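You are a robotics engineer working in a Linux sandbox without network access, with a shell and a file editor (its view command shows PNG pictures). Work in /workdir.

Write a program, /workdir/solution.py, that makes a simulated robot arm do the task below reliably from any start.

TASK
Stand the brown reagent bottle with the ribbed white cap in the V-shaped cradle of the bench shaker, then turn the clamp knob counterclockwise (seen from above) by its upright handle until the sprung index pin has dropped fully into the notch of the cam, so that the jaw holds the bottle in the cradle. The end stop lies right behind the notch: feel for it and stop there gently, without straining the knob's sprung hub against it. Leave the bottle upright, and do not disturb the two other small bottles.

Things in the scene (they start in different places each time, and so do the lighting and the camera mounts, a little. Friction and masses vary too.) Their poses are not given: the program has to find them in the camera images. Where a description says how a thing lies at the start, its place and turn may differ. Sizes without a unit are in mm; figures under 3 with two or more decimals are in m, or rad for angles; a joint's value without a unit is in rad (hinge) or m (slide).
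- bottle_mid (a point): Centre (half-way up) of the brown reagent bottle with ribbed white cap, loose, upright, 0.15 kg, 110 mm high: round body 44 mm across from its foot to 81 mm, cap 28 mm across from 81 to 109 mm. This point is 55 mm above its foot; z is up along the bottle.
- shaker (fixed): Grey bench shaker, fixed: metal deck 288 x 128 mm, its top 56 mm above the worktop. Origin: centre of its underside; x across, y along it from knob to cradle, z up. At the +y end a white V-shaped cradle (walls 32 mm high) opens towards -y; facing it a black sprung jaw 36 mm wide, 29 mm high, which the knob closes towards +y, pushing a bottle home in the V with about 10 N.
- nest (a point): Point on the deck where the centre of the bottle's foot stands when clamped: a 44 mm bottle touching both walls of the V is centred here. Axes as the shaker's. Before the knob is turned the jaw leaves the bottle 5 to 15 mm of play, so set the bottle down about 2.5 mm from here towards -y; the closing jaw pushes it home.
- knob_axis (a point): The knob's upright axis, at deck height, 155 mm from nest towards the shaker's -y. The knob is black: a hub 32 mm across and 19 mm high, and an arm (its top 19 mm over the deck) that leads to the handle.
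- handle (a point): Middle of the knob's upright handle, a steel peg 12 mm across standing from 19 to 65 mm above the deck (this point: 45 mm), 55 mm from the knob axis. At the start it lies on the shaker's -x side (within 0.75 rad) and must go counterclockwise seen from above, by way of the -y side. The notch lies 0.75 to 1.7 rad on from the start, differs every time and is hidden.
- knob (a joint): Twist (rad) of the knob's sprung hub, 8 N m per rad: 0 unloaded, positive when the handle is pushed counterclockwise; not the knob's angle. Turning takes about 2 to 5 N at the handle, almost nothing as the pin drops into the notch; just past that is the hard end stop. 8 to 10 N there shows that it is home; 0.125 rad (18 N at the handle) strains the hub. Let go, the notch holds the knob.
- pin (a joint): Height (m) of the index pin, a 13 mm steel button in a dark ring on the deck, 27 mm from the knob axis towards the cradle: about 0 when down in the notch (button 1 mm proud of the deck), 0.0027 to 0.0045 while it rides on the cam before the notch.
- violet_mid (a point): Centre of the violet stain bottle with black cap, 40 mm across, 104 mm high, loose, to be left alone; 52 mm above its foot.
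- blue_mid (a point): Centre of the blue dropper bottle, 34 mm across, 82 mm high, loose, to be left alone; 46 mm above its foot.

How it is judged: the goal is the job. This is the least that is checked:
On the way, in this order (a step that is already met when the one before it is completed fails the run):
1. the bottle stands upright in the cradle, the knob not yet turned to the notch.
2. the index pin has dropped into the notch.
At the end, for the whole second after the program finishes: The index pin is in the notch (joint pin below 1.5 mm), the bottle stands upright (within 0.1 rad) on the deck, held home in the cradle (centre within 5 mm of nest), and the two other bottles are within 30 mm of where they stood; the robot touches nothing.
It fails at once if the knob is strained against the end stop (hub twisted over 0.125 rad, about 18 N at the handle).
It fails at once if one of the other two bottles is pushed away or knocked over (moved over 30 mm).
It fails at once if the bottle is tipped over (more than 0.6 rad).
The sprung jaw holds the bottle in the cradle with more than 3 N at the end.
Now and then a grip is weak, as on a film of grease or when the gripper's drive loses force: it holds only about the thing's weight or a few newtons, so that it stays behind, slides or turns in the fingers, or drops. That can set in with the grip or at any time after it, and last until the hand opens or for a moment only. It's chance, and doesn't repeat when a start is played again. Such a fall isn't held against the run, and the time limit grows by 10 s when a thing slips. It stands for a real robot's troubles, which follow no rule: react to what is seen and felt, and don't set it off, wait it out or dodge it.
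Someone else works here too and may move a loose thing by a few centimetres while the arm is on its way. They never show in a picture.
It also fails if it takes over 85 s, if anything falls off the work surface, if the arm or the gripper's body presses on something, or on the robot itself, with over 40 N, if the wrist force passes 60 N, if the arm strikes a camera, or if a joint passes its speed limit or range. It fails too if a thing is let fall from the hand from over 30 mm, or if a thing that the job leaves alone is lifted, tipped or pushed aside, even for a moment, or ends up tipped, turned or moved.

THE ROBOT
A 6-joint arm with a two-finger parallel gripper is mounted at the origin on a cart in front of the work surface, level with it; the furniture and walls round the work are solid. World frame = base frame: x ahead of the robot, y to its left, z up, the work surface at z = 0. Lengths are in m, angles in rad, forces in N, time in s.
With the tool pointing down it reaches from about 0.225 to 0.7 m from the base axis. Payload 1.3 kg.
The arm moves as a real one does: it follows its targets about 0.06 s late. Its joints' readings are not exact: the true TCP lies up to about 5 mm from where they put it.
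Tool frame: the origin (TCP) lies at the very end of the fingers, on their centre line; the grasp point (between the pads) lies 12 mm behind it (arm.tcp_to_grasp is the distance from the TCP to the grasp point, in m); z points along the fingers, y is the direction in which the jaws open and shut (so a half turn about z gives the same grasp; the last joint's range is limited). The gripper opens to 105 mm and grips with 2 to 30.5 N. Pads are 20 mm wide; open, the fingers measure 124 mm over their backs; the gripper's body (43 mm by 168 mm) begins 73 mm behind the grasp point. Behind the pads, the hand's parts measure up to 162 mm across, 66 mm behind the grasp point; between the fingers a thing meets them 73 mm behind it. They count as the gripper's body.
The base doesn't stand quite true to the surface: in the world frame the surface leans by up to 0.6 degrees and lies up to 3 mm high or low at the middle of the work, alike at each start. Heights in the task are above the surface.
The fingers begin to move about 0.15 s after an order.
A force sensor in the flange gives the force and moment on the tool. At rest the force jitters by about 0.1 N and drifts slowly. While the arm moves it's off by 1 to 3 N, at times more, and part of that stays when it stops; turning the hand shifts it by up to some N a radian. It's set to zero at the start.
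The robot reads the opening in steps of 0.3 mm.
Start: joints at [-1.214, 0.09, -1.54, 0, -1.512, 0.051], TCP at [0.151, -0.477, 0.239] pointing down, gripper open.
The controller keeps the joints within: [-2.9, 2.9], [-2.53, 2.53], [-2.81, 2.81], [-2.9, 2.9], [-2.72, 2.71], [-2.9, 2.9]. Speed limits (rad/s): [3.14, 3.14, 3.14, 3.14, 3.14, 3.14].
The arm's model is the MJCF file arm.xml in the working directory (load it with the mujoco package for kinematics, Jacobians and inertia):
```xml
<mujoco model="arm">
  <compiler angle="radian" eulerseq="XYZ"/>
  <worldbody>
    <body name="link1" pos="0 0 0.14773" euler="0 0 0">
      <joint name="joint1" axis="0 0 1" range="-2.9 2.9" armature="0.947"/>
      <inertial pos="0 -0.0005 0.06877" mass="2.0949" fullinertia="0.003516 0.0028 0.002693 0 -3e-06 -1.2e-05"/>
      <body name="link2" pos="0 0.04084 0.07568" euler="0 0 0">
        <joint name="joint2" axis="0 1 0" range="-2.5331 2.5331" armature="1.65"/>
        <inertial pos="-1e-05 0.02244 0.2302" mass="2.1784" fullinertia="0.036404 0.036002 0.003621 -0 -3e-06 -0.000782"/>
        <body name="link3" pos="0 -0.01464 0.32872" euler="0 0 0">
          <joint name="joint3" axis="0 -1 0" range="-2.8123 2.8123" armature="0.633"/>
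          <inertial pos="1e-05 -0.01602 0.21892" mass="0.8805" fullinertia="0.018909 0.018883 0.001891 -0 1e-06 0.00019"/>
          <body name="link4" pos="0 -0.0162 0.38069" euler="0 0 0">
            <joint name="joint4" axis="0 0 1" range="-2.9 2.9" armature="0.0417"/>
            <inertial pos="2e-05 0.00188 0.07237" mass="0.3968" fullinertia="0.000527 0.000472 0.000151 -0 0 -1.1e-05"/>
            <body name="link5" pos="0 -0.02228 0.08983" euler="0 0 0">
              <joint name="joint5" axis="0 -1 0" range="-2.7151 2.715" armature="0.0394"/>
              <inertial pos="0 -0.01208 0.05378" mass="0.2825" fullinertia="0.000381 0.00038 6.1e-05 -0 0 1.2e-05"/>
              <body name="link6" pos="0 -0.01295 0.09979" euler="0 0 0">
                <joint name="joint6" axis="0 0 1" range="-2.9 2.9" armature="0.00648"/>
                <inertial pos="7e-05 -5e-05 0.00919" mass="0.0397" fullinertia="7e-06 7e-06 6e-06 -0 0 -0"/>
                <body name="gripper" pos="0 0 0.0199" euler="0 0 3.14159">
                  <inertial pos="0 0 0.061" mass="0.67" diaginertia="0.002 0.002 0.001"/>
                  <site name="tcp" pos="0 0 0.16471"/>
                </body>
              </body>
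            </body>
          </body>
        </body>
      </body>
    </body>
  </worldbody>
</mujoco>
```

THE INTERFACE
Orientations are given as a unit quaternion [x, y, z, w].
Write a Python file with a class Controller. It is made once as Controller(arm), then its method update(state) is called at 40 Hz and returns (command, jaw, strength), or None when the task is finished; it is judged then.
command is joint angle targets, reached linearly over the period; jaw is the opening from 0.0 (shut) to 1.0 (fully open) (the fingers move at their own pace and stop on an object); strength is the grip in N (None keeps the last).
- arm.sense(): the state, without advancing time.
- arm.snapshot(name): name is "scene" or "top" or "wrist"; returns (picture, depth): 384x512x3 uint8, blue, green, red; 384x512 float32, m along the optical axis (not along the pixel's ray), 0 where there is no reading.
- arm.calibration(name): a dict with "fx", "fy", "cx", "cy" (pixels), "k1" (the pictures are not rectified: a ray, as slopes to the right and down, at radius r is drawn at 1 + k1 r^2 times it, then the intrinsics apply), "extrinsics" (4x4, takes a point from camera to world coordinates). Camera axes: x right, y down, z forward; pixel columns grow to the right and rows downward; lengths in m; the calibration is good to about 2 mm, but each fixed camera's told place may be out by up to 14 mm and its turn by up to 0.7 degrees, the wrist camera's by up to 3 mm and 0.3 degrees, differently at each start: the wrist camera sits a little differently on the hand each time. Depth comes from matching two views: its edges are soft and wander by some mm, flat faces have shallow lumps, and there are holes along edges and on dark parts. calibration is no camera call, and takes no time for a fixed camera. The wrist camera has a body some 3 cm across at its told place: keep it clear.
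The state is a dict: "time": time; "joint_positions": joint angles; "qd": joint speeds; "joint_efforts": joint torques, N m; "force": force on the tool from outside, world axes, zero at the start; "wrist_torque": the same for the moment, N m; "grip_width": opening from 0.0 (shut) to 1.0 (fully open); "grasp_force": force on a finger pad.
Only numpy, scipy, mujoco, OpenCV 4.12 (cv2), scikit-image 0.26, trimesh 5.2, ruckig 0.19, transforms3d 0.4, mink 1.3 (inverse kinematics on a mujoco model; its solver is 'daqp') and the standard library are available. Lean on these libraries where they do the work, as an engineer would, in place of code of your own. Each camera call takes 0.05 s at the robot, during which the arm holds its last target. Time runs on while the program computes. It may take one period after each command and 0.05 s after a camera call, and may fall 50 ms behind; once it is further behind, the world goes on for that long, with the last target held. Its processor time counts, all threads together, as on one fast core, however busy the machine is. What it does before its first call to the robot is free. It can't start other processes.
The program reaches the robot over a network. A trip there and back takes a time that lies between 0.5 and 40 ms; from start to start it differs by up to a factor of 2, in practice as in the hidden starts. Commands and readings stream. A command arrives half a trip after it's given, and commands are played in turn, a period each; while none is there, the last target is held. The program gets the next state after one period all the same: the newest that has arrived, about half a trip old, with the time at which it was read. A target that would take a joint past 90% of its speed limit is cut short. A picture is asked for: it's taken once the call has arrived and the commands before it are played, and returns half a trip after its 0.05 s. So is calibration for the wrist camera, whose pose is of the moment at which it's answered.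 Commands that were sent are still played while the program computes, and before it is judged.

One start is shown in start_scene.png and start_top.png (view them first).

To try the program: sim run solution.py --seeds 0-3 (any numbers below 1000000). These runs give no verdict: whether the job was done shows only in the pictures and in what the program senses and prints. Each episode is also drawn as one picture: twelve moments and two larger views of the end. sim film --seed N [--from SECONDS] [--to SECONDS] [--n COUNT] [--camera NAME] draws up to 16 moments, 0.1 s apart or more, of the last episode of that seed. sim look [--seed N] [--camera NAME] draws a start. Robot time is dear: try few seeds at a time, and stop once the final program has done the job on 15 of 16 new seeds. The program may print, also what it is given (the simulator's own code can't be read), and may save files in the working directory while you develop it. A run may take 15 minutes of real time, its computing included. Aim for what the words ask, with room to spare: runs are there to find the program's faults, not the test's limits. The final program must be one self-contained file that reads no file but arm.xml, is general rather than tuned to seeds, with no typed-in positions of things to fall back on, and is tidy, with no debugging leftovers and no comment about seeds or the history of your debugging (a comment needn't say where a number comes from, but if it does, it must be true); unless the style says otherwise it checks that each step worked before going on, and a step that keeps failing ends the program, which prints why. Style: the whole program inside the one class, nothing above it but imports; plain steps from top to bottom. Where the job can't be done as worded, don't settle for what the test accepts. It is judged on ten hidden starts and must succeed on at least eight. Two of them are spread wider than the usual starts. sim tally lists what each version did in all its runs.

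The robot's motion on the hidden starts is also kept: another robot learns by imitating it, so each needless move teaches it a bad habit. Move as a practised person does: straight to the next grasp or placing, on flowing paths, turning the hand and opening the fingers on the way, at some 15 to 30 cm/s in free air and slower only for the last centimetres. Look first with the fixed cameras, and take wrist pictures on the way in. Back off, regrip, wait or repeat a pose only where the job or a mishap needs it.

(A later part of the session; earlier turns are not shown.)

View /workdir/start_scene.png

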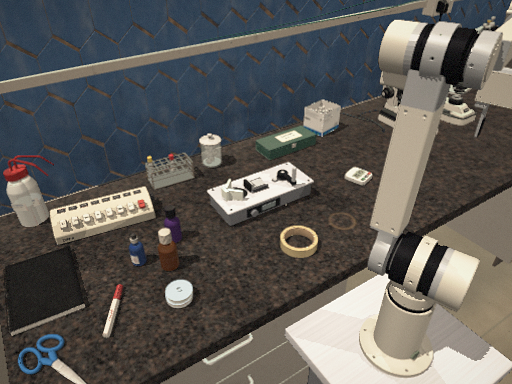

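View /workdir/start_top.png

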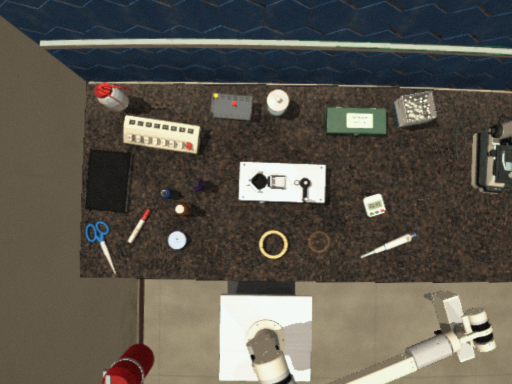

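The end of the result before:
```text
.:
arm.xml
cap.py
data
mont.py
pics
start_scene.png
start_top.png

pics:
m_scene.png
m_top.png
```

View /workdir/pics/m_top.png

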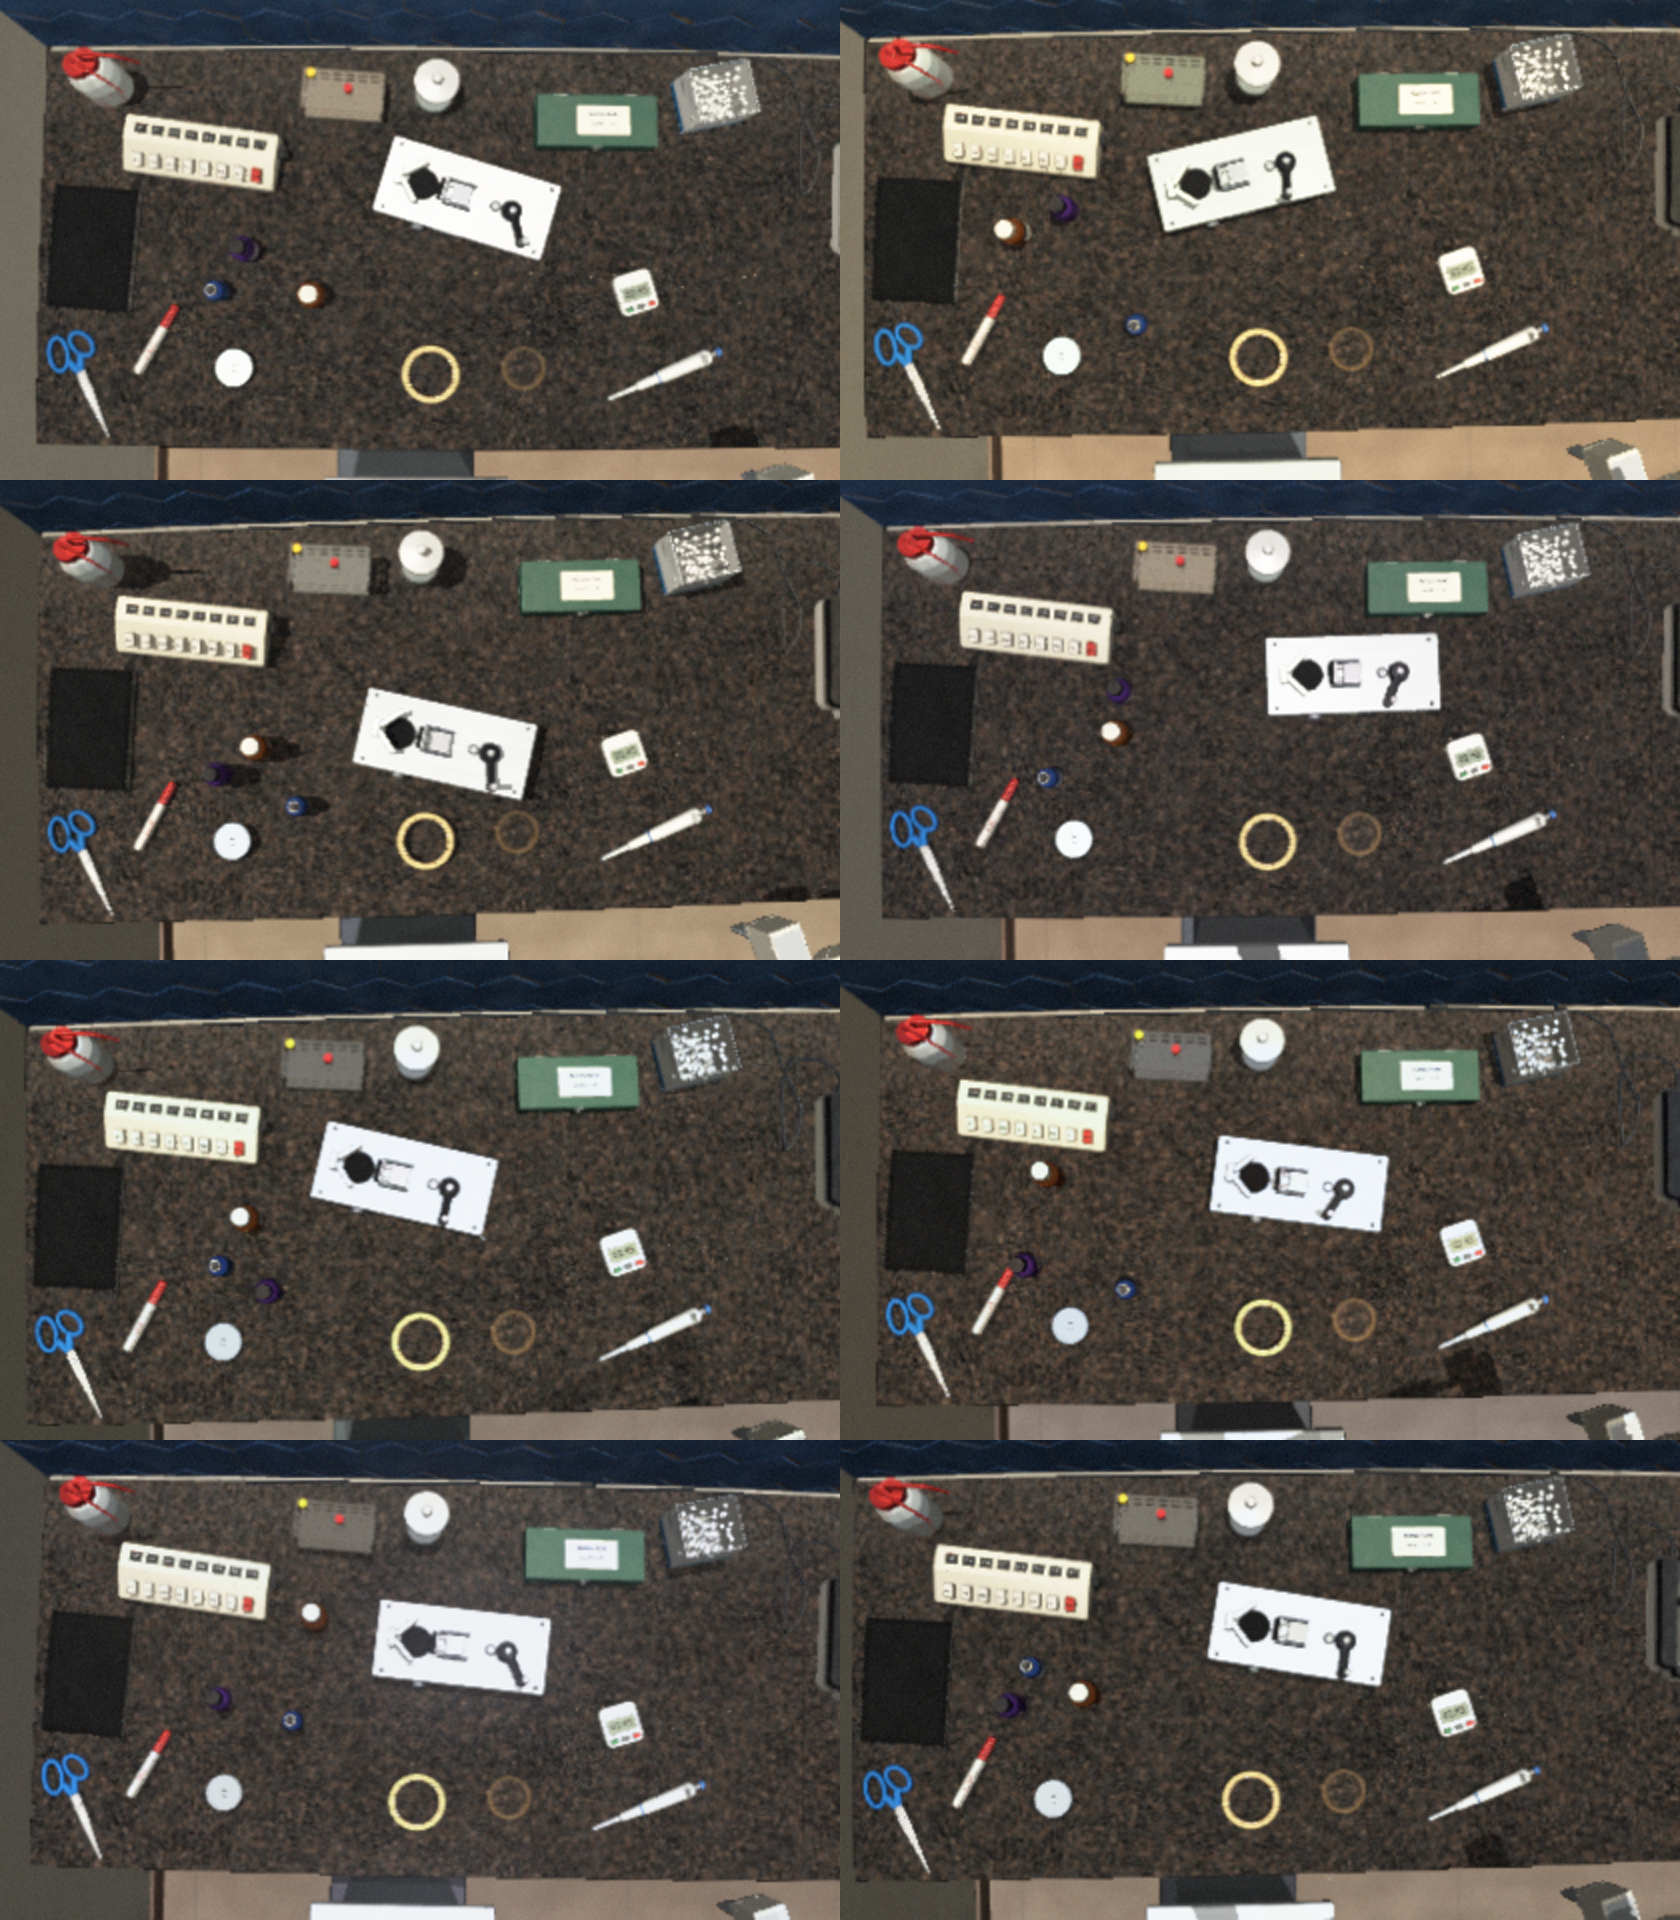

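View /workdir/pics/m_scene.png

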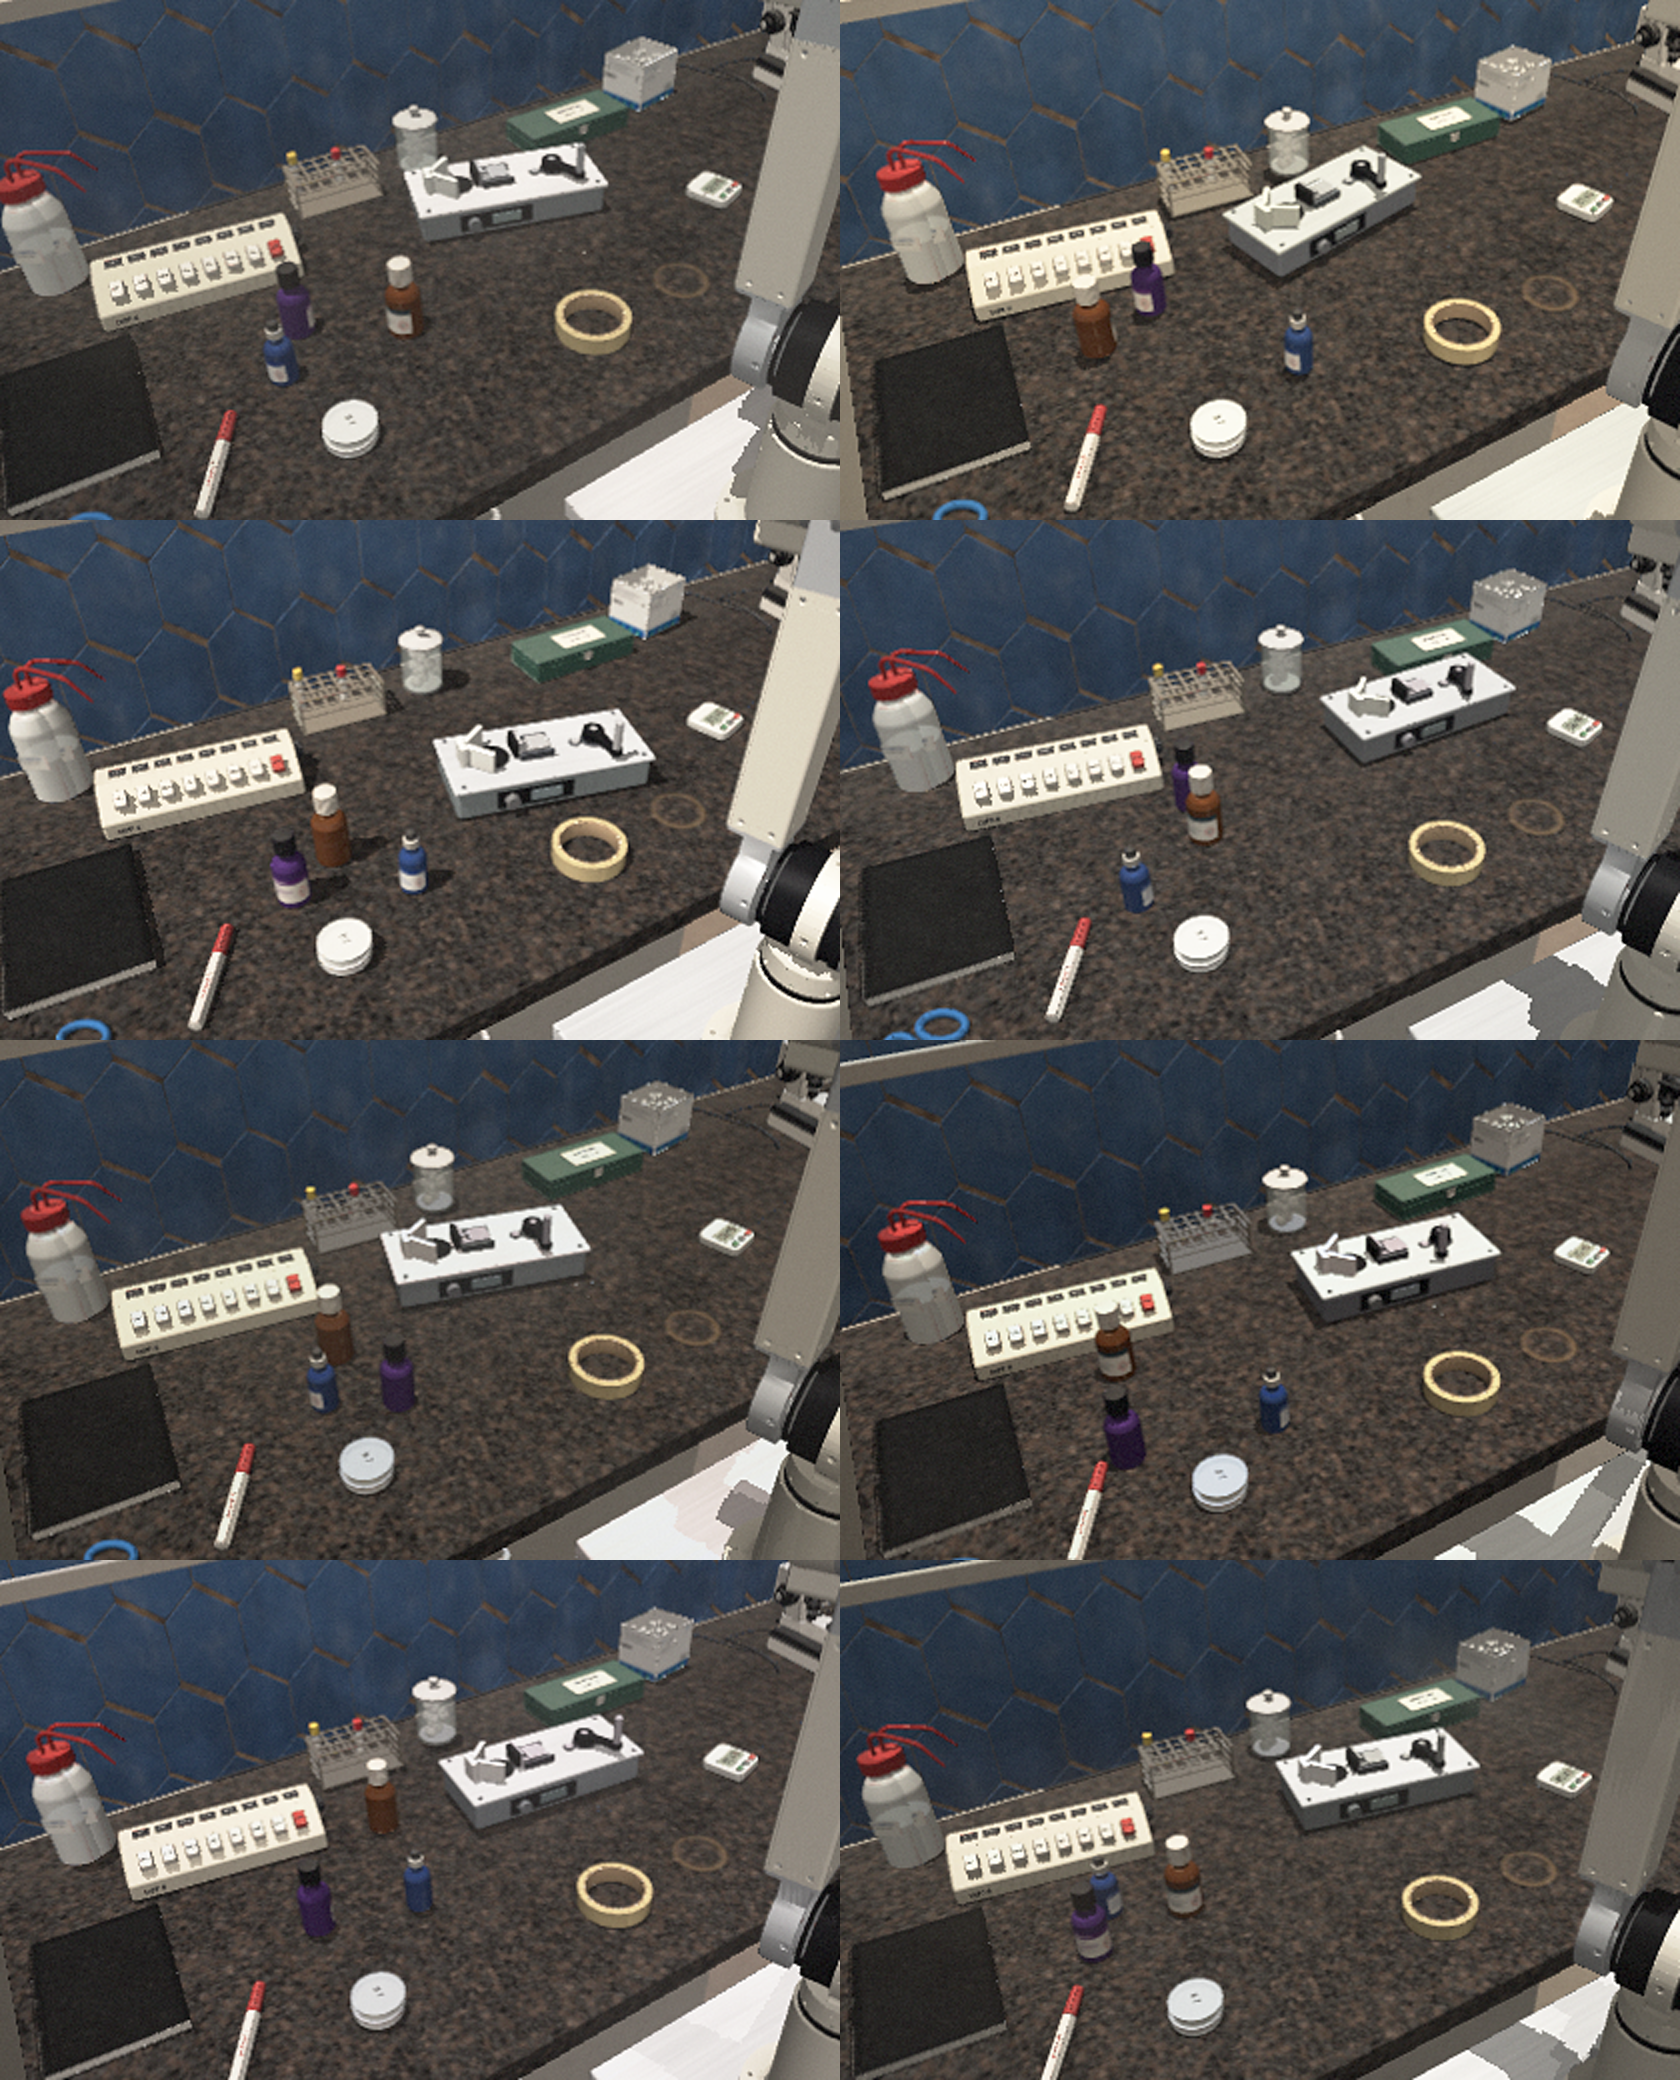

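```bash
cd /workdir; cat > util.py <<'E'
import pickle,cv2,numpy as np
def rays(c):
    u,v=np.meshgrid(np.arange(512),np.arange(384))
    d=np.stack([(u-c['cx'])/c['fx'],(v-c['cy'])/c['fy']],-1); r=d.copy()
    for _ in range(8): r=d/(1+c['k1']*(r**2).sum(-1,keepdims=True))
    return np.dstack([r,np.ones((384,512))])
def cloud(dep,c):
    T=c['extrinsics']; return (rays(c)*dep[...,None])@T[:3,:3].T+T[:3,3]
def hm(dep,c,lo=-.01,hi=.13):
    z=cloud(dep,c)[...,2]; im=cv2.applyColorMap((np.clip((z-lo)/(hi-lo),0,1)*255).astype(np.uint8),cv2.COLORMAP_TURBO); im[dep==0]=0; return im
E
cat > v.py <<'E'
from util import *
import mujoco
rows=[]
for i in [2,7]:
    d=pickle.load(open(f'data/s{i}.pkl','rb'))
    rows.append(np.hstack([cv2.resize(hm(*d['top'][1:])[70:262,110:366],None,fx=3,fy=3,interpolation=0),cv2.resize(hm(*d['scene'][1:])[110:302,90:346],None,fx=3,fy=3,interpolation=0)]))
rows.append(cv2.resize(np.hstack([d['wrist'][0],hm(*d['wrist'][1:],lo=0,hi=.35)]),None,fx=1.5,fy=1.5))
cv2.imwrite('pics/v.png',np.vstack(rows))
m=mujoco.MjModel.from_xml_path('arm.xml');D=mujoco.MjData(m);D.qpos[:]=d['state']['joint_positions'];mujoco.mj_forward(m,D)
T=np.eye(4);T[:3,:3]=D.site_xmat[0].reshape(3,3);T[:3,3]=D.site_xpos[0]
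np.set_printoptions(precision=4,suppress=True)
print(T);print(np.linalg.inv(T)@d['wrist'][2]['extrinsics'])
E
python3 v.py
```

View /workdir/pics/v.png

```text
[[ 0.3011 -0.9536 -0.0009  0.1503]
 [-0.9536 -0.3011  0.0026 -0.4762]
 [-0.0027  0.0001 -1.      0.2372]
 [ 0.      0.      0.      1.    ]]
[[ 0.0013 -0.9684 -0.2494  0.0652]
 [ 1.      0.0012  0.0005  0.0036]
 [-0.0002 -0.2494  0.9684 -0.1446]
 [ 0.      0.      0.      1.    ]]
```

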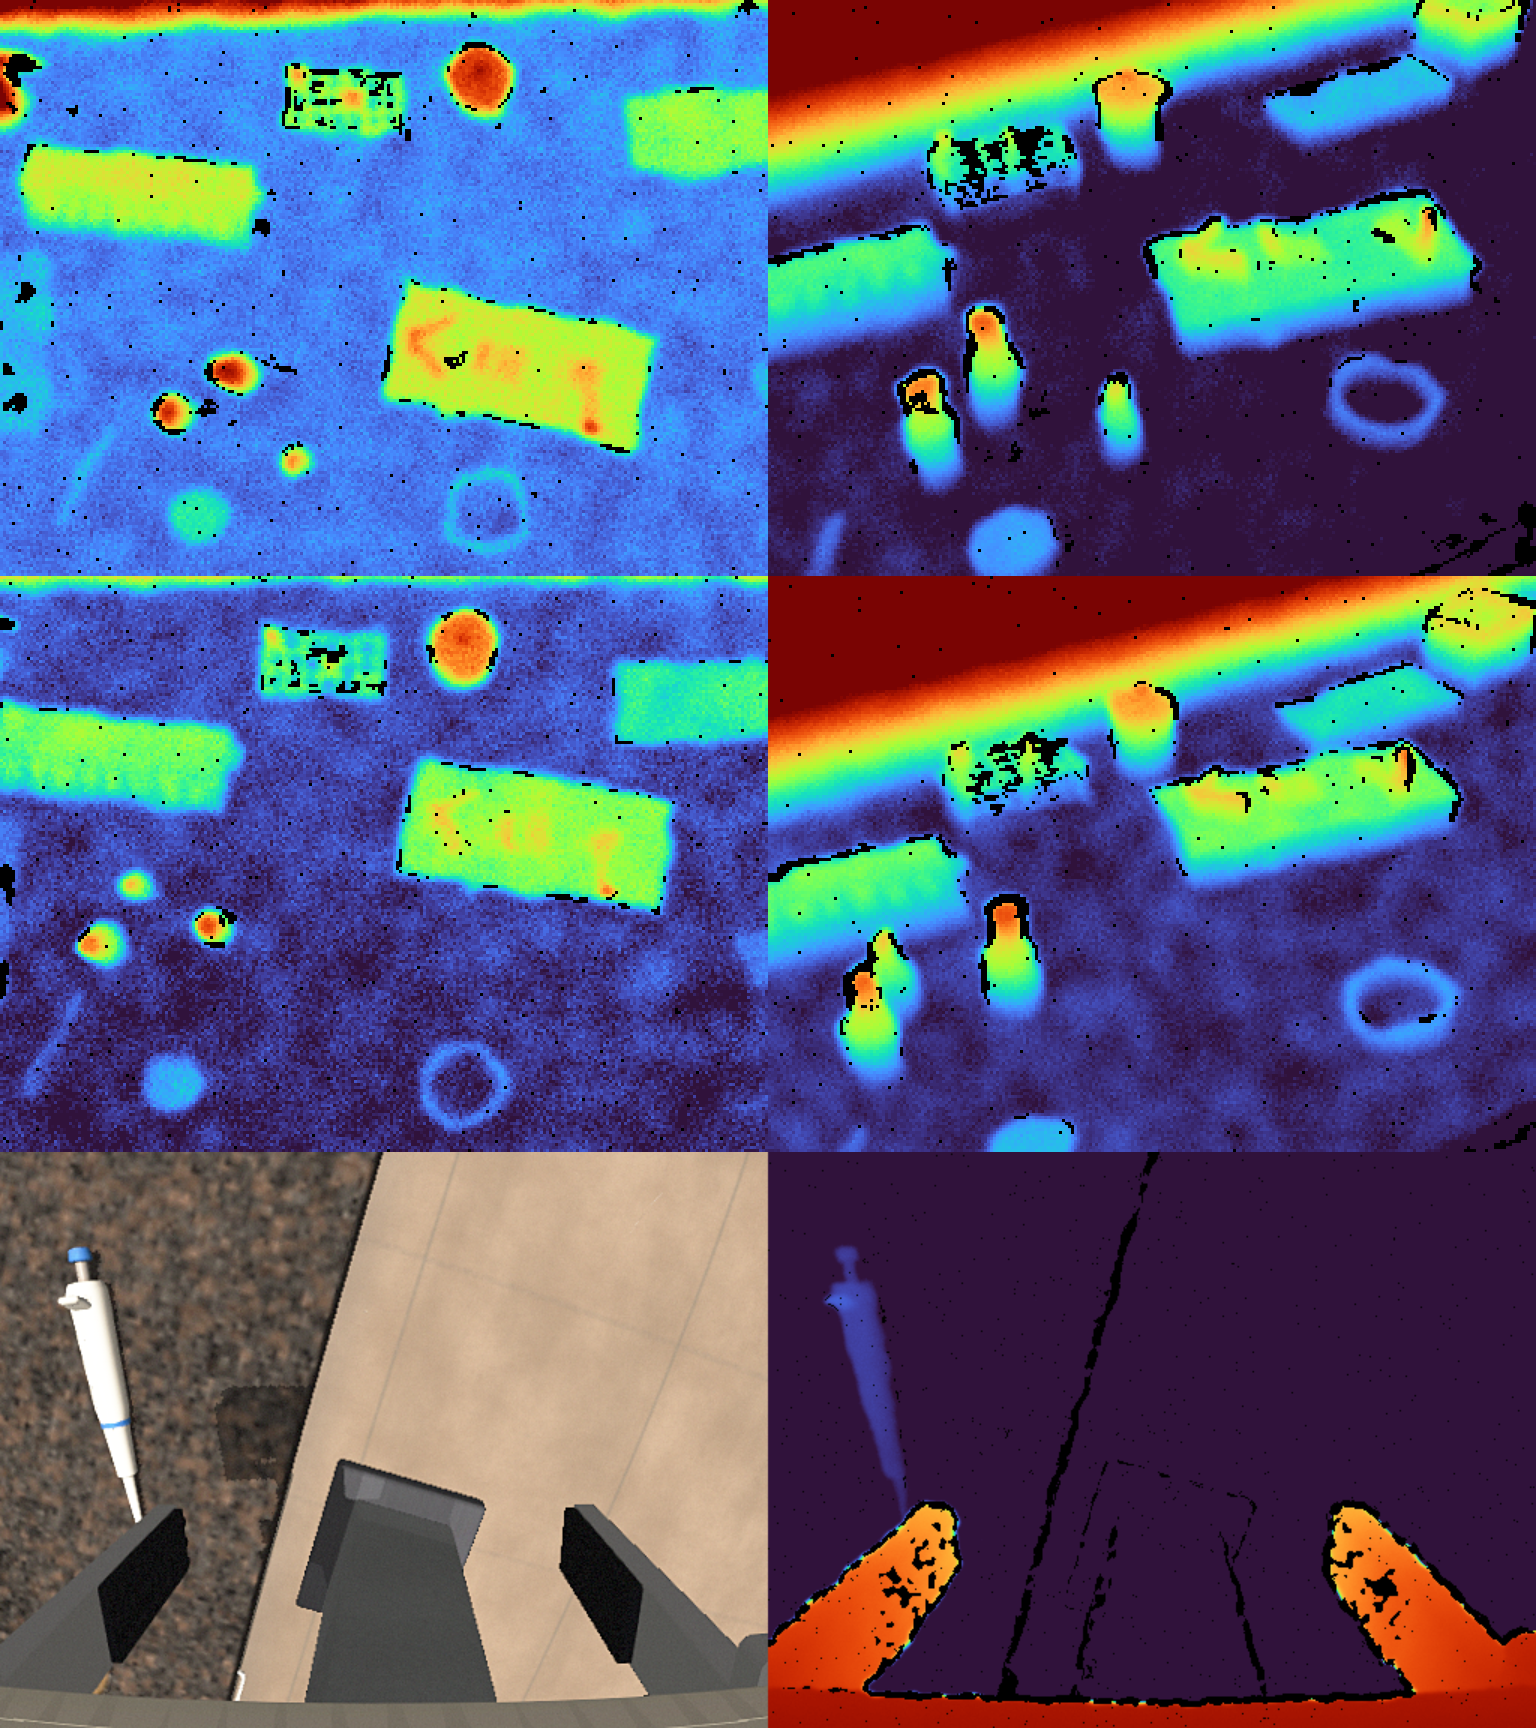

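```bash
cd /workdir; cat > ex1.py <<'E'
import cv2, mujoco, pickle
import numpy as np
from scipy import ndimage
from scipy.spatial.transform import Rotation
class Controller:
    DT=0.025
    def __init__(self, arm):
        self.arm=arm
        self.model=mujoco.MjModel.from_xml_path('arm.xml'); self.data=mujoco.MjData(self.model)
        self.steps=self.job(); self.jaw=1.0; self.grip=20; self.log=[]; self.pics={}
    def update(self,s):
        self.state=s
        try: next(self.steps)
        except StopIteration:
            pickle.dump((self.log,self.pics),open('/workdir/data/e_%s.pkl'%self.tag,'wb')); return None
        self.q=self.ik(self.pose,self.q)
        self.log.append(dict(s,pose=self.pose.copy(),q=self.q.copy(),jaw=self.jaw,T=self.fk(s['joint_positions'])))
        return self.q,self.jaw,self.grip
    def fk(self,q):
        self.data.qpos[:]=q; mujoco.mj_kinematics(self.model,self.data)
        T=np.eye(4);T[:3,:3]=self.data.site_xmat[0].reshape(3,3);T[:3,3]=self.data.site_xpos[0];return T
    def ik(self,pose,q):
        R=Rotation.from_euler('ZX',[pose[3],np.pi]).as_matrix(); J=np.zeros((6,6)); q=q.copy()
        for _ in range(20):
            T=self.fk(q); e=np.r_[pose[:3]-T[:3,3],Rotation.from_matrix(R@T[:3,:3].T).as_rotvec()]
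            if np.abs(e).max()<1e-5:break
            mujoco.mj_comPos(self.model,self.data); mujoco.mj_jacSite(self.model,self.data,J[:3],J[3:],0)
            q+=J.T@np.linalg.solve(J@J.T+1e-6*np.eye(6),e)
        return q
    def move(self,goal,v=.25):
        a=self.pose.copy(); d=np.array(goal)-a; T=max(np.linalg.norm(d[:3])/v*1.5,abs(d[3]),.6)
        for u in np.linspace(0,1,int(T/self.DT))[1:]:
            self.pose=a+d*u**3*(10-15*u+6*u*u); yield
    def wait(self,t):
        for _ in range(int(t/self.DT)): yield
    def rays(self,c):
        u,v=np.meshgrid(np.arange(512,dtype='f'),np.arange(384,dtype='f'))
        x,y=(u-c['cx'])/c['fx'],(v-c['cy'])/c['fy']; r2=x*x+y*y; k=1
        for _ in range(6): k=1/(1+c['k1']*r2*k*k)
        return np.dstack([x*k,y*k,np.ones_like(x)])
    def snap(self,name,cam='wrist'):
        self.pics[name]=self.arm.snapshot(cam)+(self.arm.calibration(cam),self.fk(self.arm.sense()['joint_positions'])); return self.pics[name]
    def survey(self,im,dep,c):
        T=c['extrinsics']; r=self.rays(c)@T[:3,:3].T; P=r*dep[...,None]+T[:3,3]
        S=P[::4,::4].reshape(-1,3); S=S[(abs(S[:,2])<.04)&(S[:,0]>.2)]
        pl=np.array([0,0,np.median(S[:,2])]); A=np.c_[S[:,:2],np.ones(len(S))]
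        for t in (.015,.008,.005): k=abs(A@pl-S[:,2])<t; pl=np.linalg.lstsq(A[k],S[k,2],rcond=None)[0]
        h=P[...,2]-P[...,:2]@pl[:2]-pl[2]
        g=im.min(2); lab,n=ndimage.label(g>130); out={}
        for i,sl in enumerate(ndimage.find_objects(lab)):
            m=lab[sl]==i+1; ok=m&(dep[sl]>0)
            if ok.sum()<15: continue
            z=np.median(h[sl][ok]); zz=np.median(P[sl][ok][:,2]); rr=r[sl][m]; xy=T[:2,3]+rr[:,:2]*((zz-T[2,3])/rr[:,2:])
            ce,sz,an=cv2.minAreaRect(xy.astype('f'))
            if abs(max(sz)-.288)<.02 and abs(min(sz)-.128)<.015:
                a=np.radians(an)+(np.pi/2 if sz[0]>sz[1] else 0); out['sh']=np.r_[ce,(a+np.pi/2)%np.pi-np.pi/2]
            if .085<z<.125 and .018<min(sz) and max(sz)<.038: out.setdefault('b',[]).append(np.r_[ce,z])
        print(pl,out); return out
    def job(self):
        self.q=self.state['joint_positions'].copy(); T=self.fk(self.q); self.pose=np.r_[T[:3,3],np.arctan2(T[1,0],T[0,0])]
        p=self.snap('top','top'); self.tag='%.5f'%p[2]['extrinsics'][0,3]; o=self.survey(*p[:3])
        sh=o['sh']; b=o['b'][0]; ey=np.array([-np.sin(sh[2]),np.cos(sh[2])]); ex=np.array([ey[1],-ey[0]])
        for n,xy,z in [('knob',sh[:2]-.08*ey-.055*ex,.15),('mid',sh[:2]-.02*ex,.2),('nest',sh[:2]+.075*ey-.05*ex,.13)]:
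            yield from self.move([*xy,z,sh[2]]); self.snap(n+'0'); yield from self.wait(.4); self.snap(n)
        yield from self.move([*self.pose[:2],.17,sh[2]])
        yield from self.move([*b[:2],.17,0]); yield from self.wait(.3); im,dep,c,_=self.snap('bottle')
        T=c['extrinsics']; P=(self.rays(c)*dep[...,None])@T[:3,:3].T+T[:3,3]
        m=(abs(P[...,2]-.109)<.008)&(im.min(2)>120)&(np.linalg.norm(P[...,:2]-b[:2],axis=2)<.06); b=P[m].mean(0); print(b)
        self.jaw=.65
        yield from self.move([*b[:2],.13,0]); yield from self.move([*b[:2],.05,0],.1); yield from self.wait(.2); self.snap('pre')
        self.jaw=0; yield from self.wait(1.); self.snap('held')
        yield from self.move([*b[:2],.17,0]); yield from self.wait(.3); self.snap('lift')
        for n,xy,yaw in [('a',sh[:2]+.075*ey-.04*ex,0),('b',sh[:2]+.075*ey,0),('c',sh[:2]+.075*ey,-.8),('d',sh[:2]+.11*ey,-1.57)]:
            yield from self.move([*xy,.16,sh[2]+yaw]); yield from self.wait(.3); self.snap(n)
        self.snap('scene','scene')
E
sim run ex1.py --seeds 6; ls data pics .
```

```text
seed 6: stopped at 9.92 s: joint 5 passed its speed limit (9.92 s)
  peaks (forces smoothed over 0.04 s; joint_speed as a share of its limit): {'wrist_N': 25.01, 'joint_speed': 1.44}
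  printed:
    [ 0.00860093 -0.00956627  0.00446773] {'b': [array([ 0.68542695, -0.76804978,  0.08993564]), array([0.63645852, 0.15669687, 0.09601848])], 'sh': array([ 0.58869547, -0.09353097, -0.08308383])}
seed 6 drawn, picture: /workdir/pics/film_9_6.png
1 run
.:
arm.xml
cap.py
data
ex1.py
mont.py
pics
start_scene.png
start_top.png
util.py
v.py

data:
s0.pkl
s1.pkl
s2.pkl
s3.pkl
s4.pkl
s5.pkl
s6.pkl
s7.pkl

pics:
film_9_6.png
m_scene.png
m_top.png
v.png
```

View /workdir/pics/film_9_6.png

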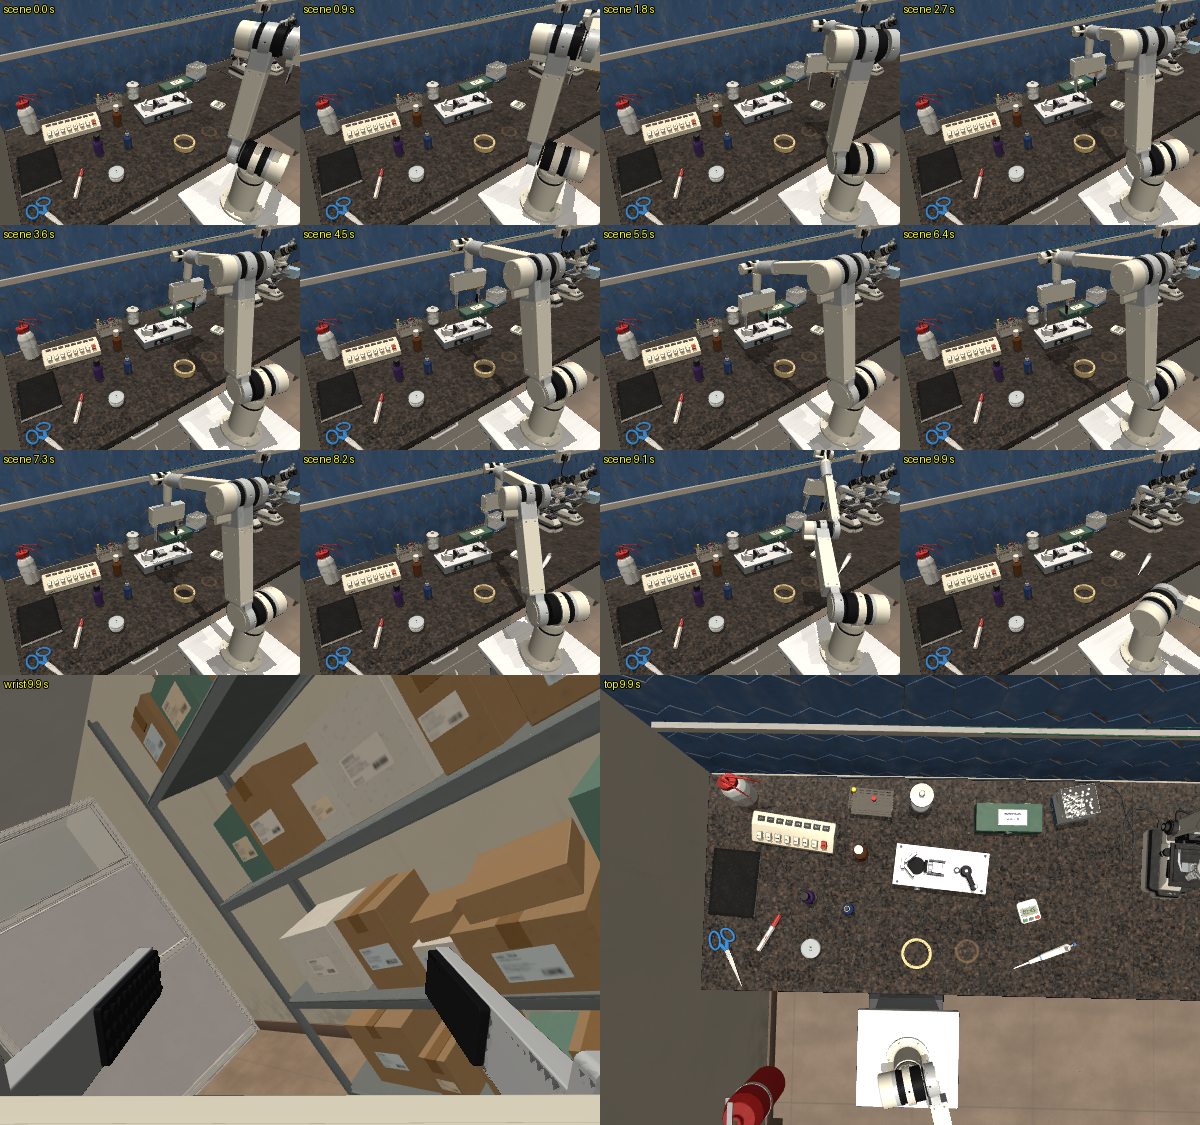

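```bash
cd /workdir; sed -i 's/and max(sz)<.038:/and max(sz)<.038 and np.hypot(*ce)<.76:/' ex1.py; sim run ex1.py --seeds 6; cat > v.py <<'E'
from util import *
log,p=pickle.load(open('data/e_0.42089.pkl','rb'))
ns=['knob','mid','nest','bottle','pre','held','lift','a','b','c','d','scene']
cv2.imwrite('pics/v.png',np.vstack([np.hstack([p[n][0] for n in ns[k:k+3]]) for k in range(0,12,3)]))
cv2.imwrite('pics/v2.png',np.vstack([np.hstack([hm(*p[n][1:3],hi=.22) for n in ns[k:k+3]]) for k in range(0,12,3)]))
E
python3 v.py
```

View /workdir/pics/v.png

View /workdir/pics/v2.png

```text
seed 6: ran (17.57 s, 0.05 s of it while the program computed)
  peaks (forces smoothed over 0.04 s; joint_speed as a share of its limit): {'wrist_N': 2.86, 'joint_speed': 0.68}
  printed:
    [ 0.00860093 -0.00956627  0.00446773] {'sh': array([ 0.58869547, -0.09353097, -0.08308383]), 'b': [array([0.63645852, 0.15669687, 0.09601848])]}
    [0.63642119 0.15862765 0.1108385 ]
seed 6 drawn, picture: /workdir/pics/film_10_6.png
1 run
```

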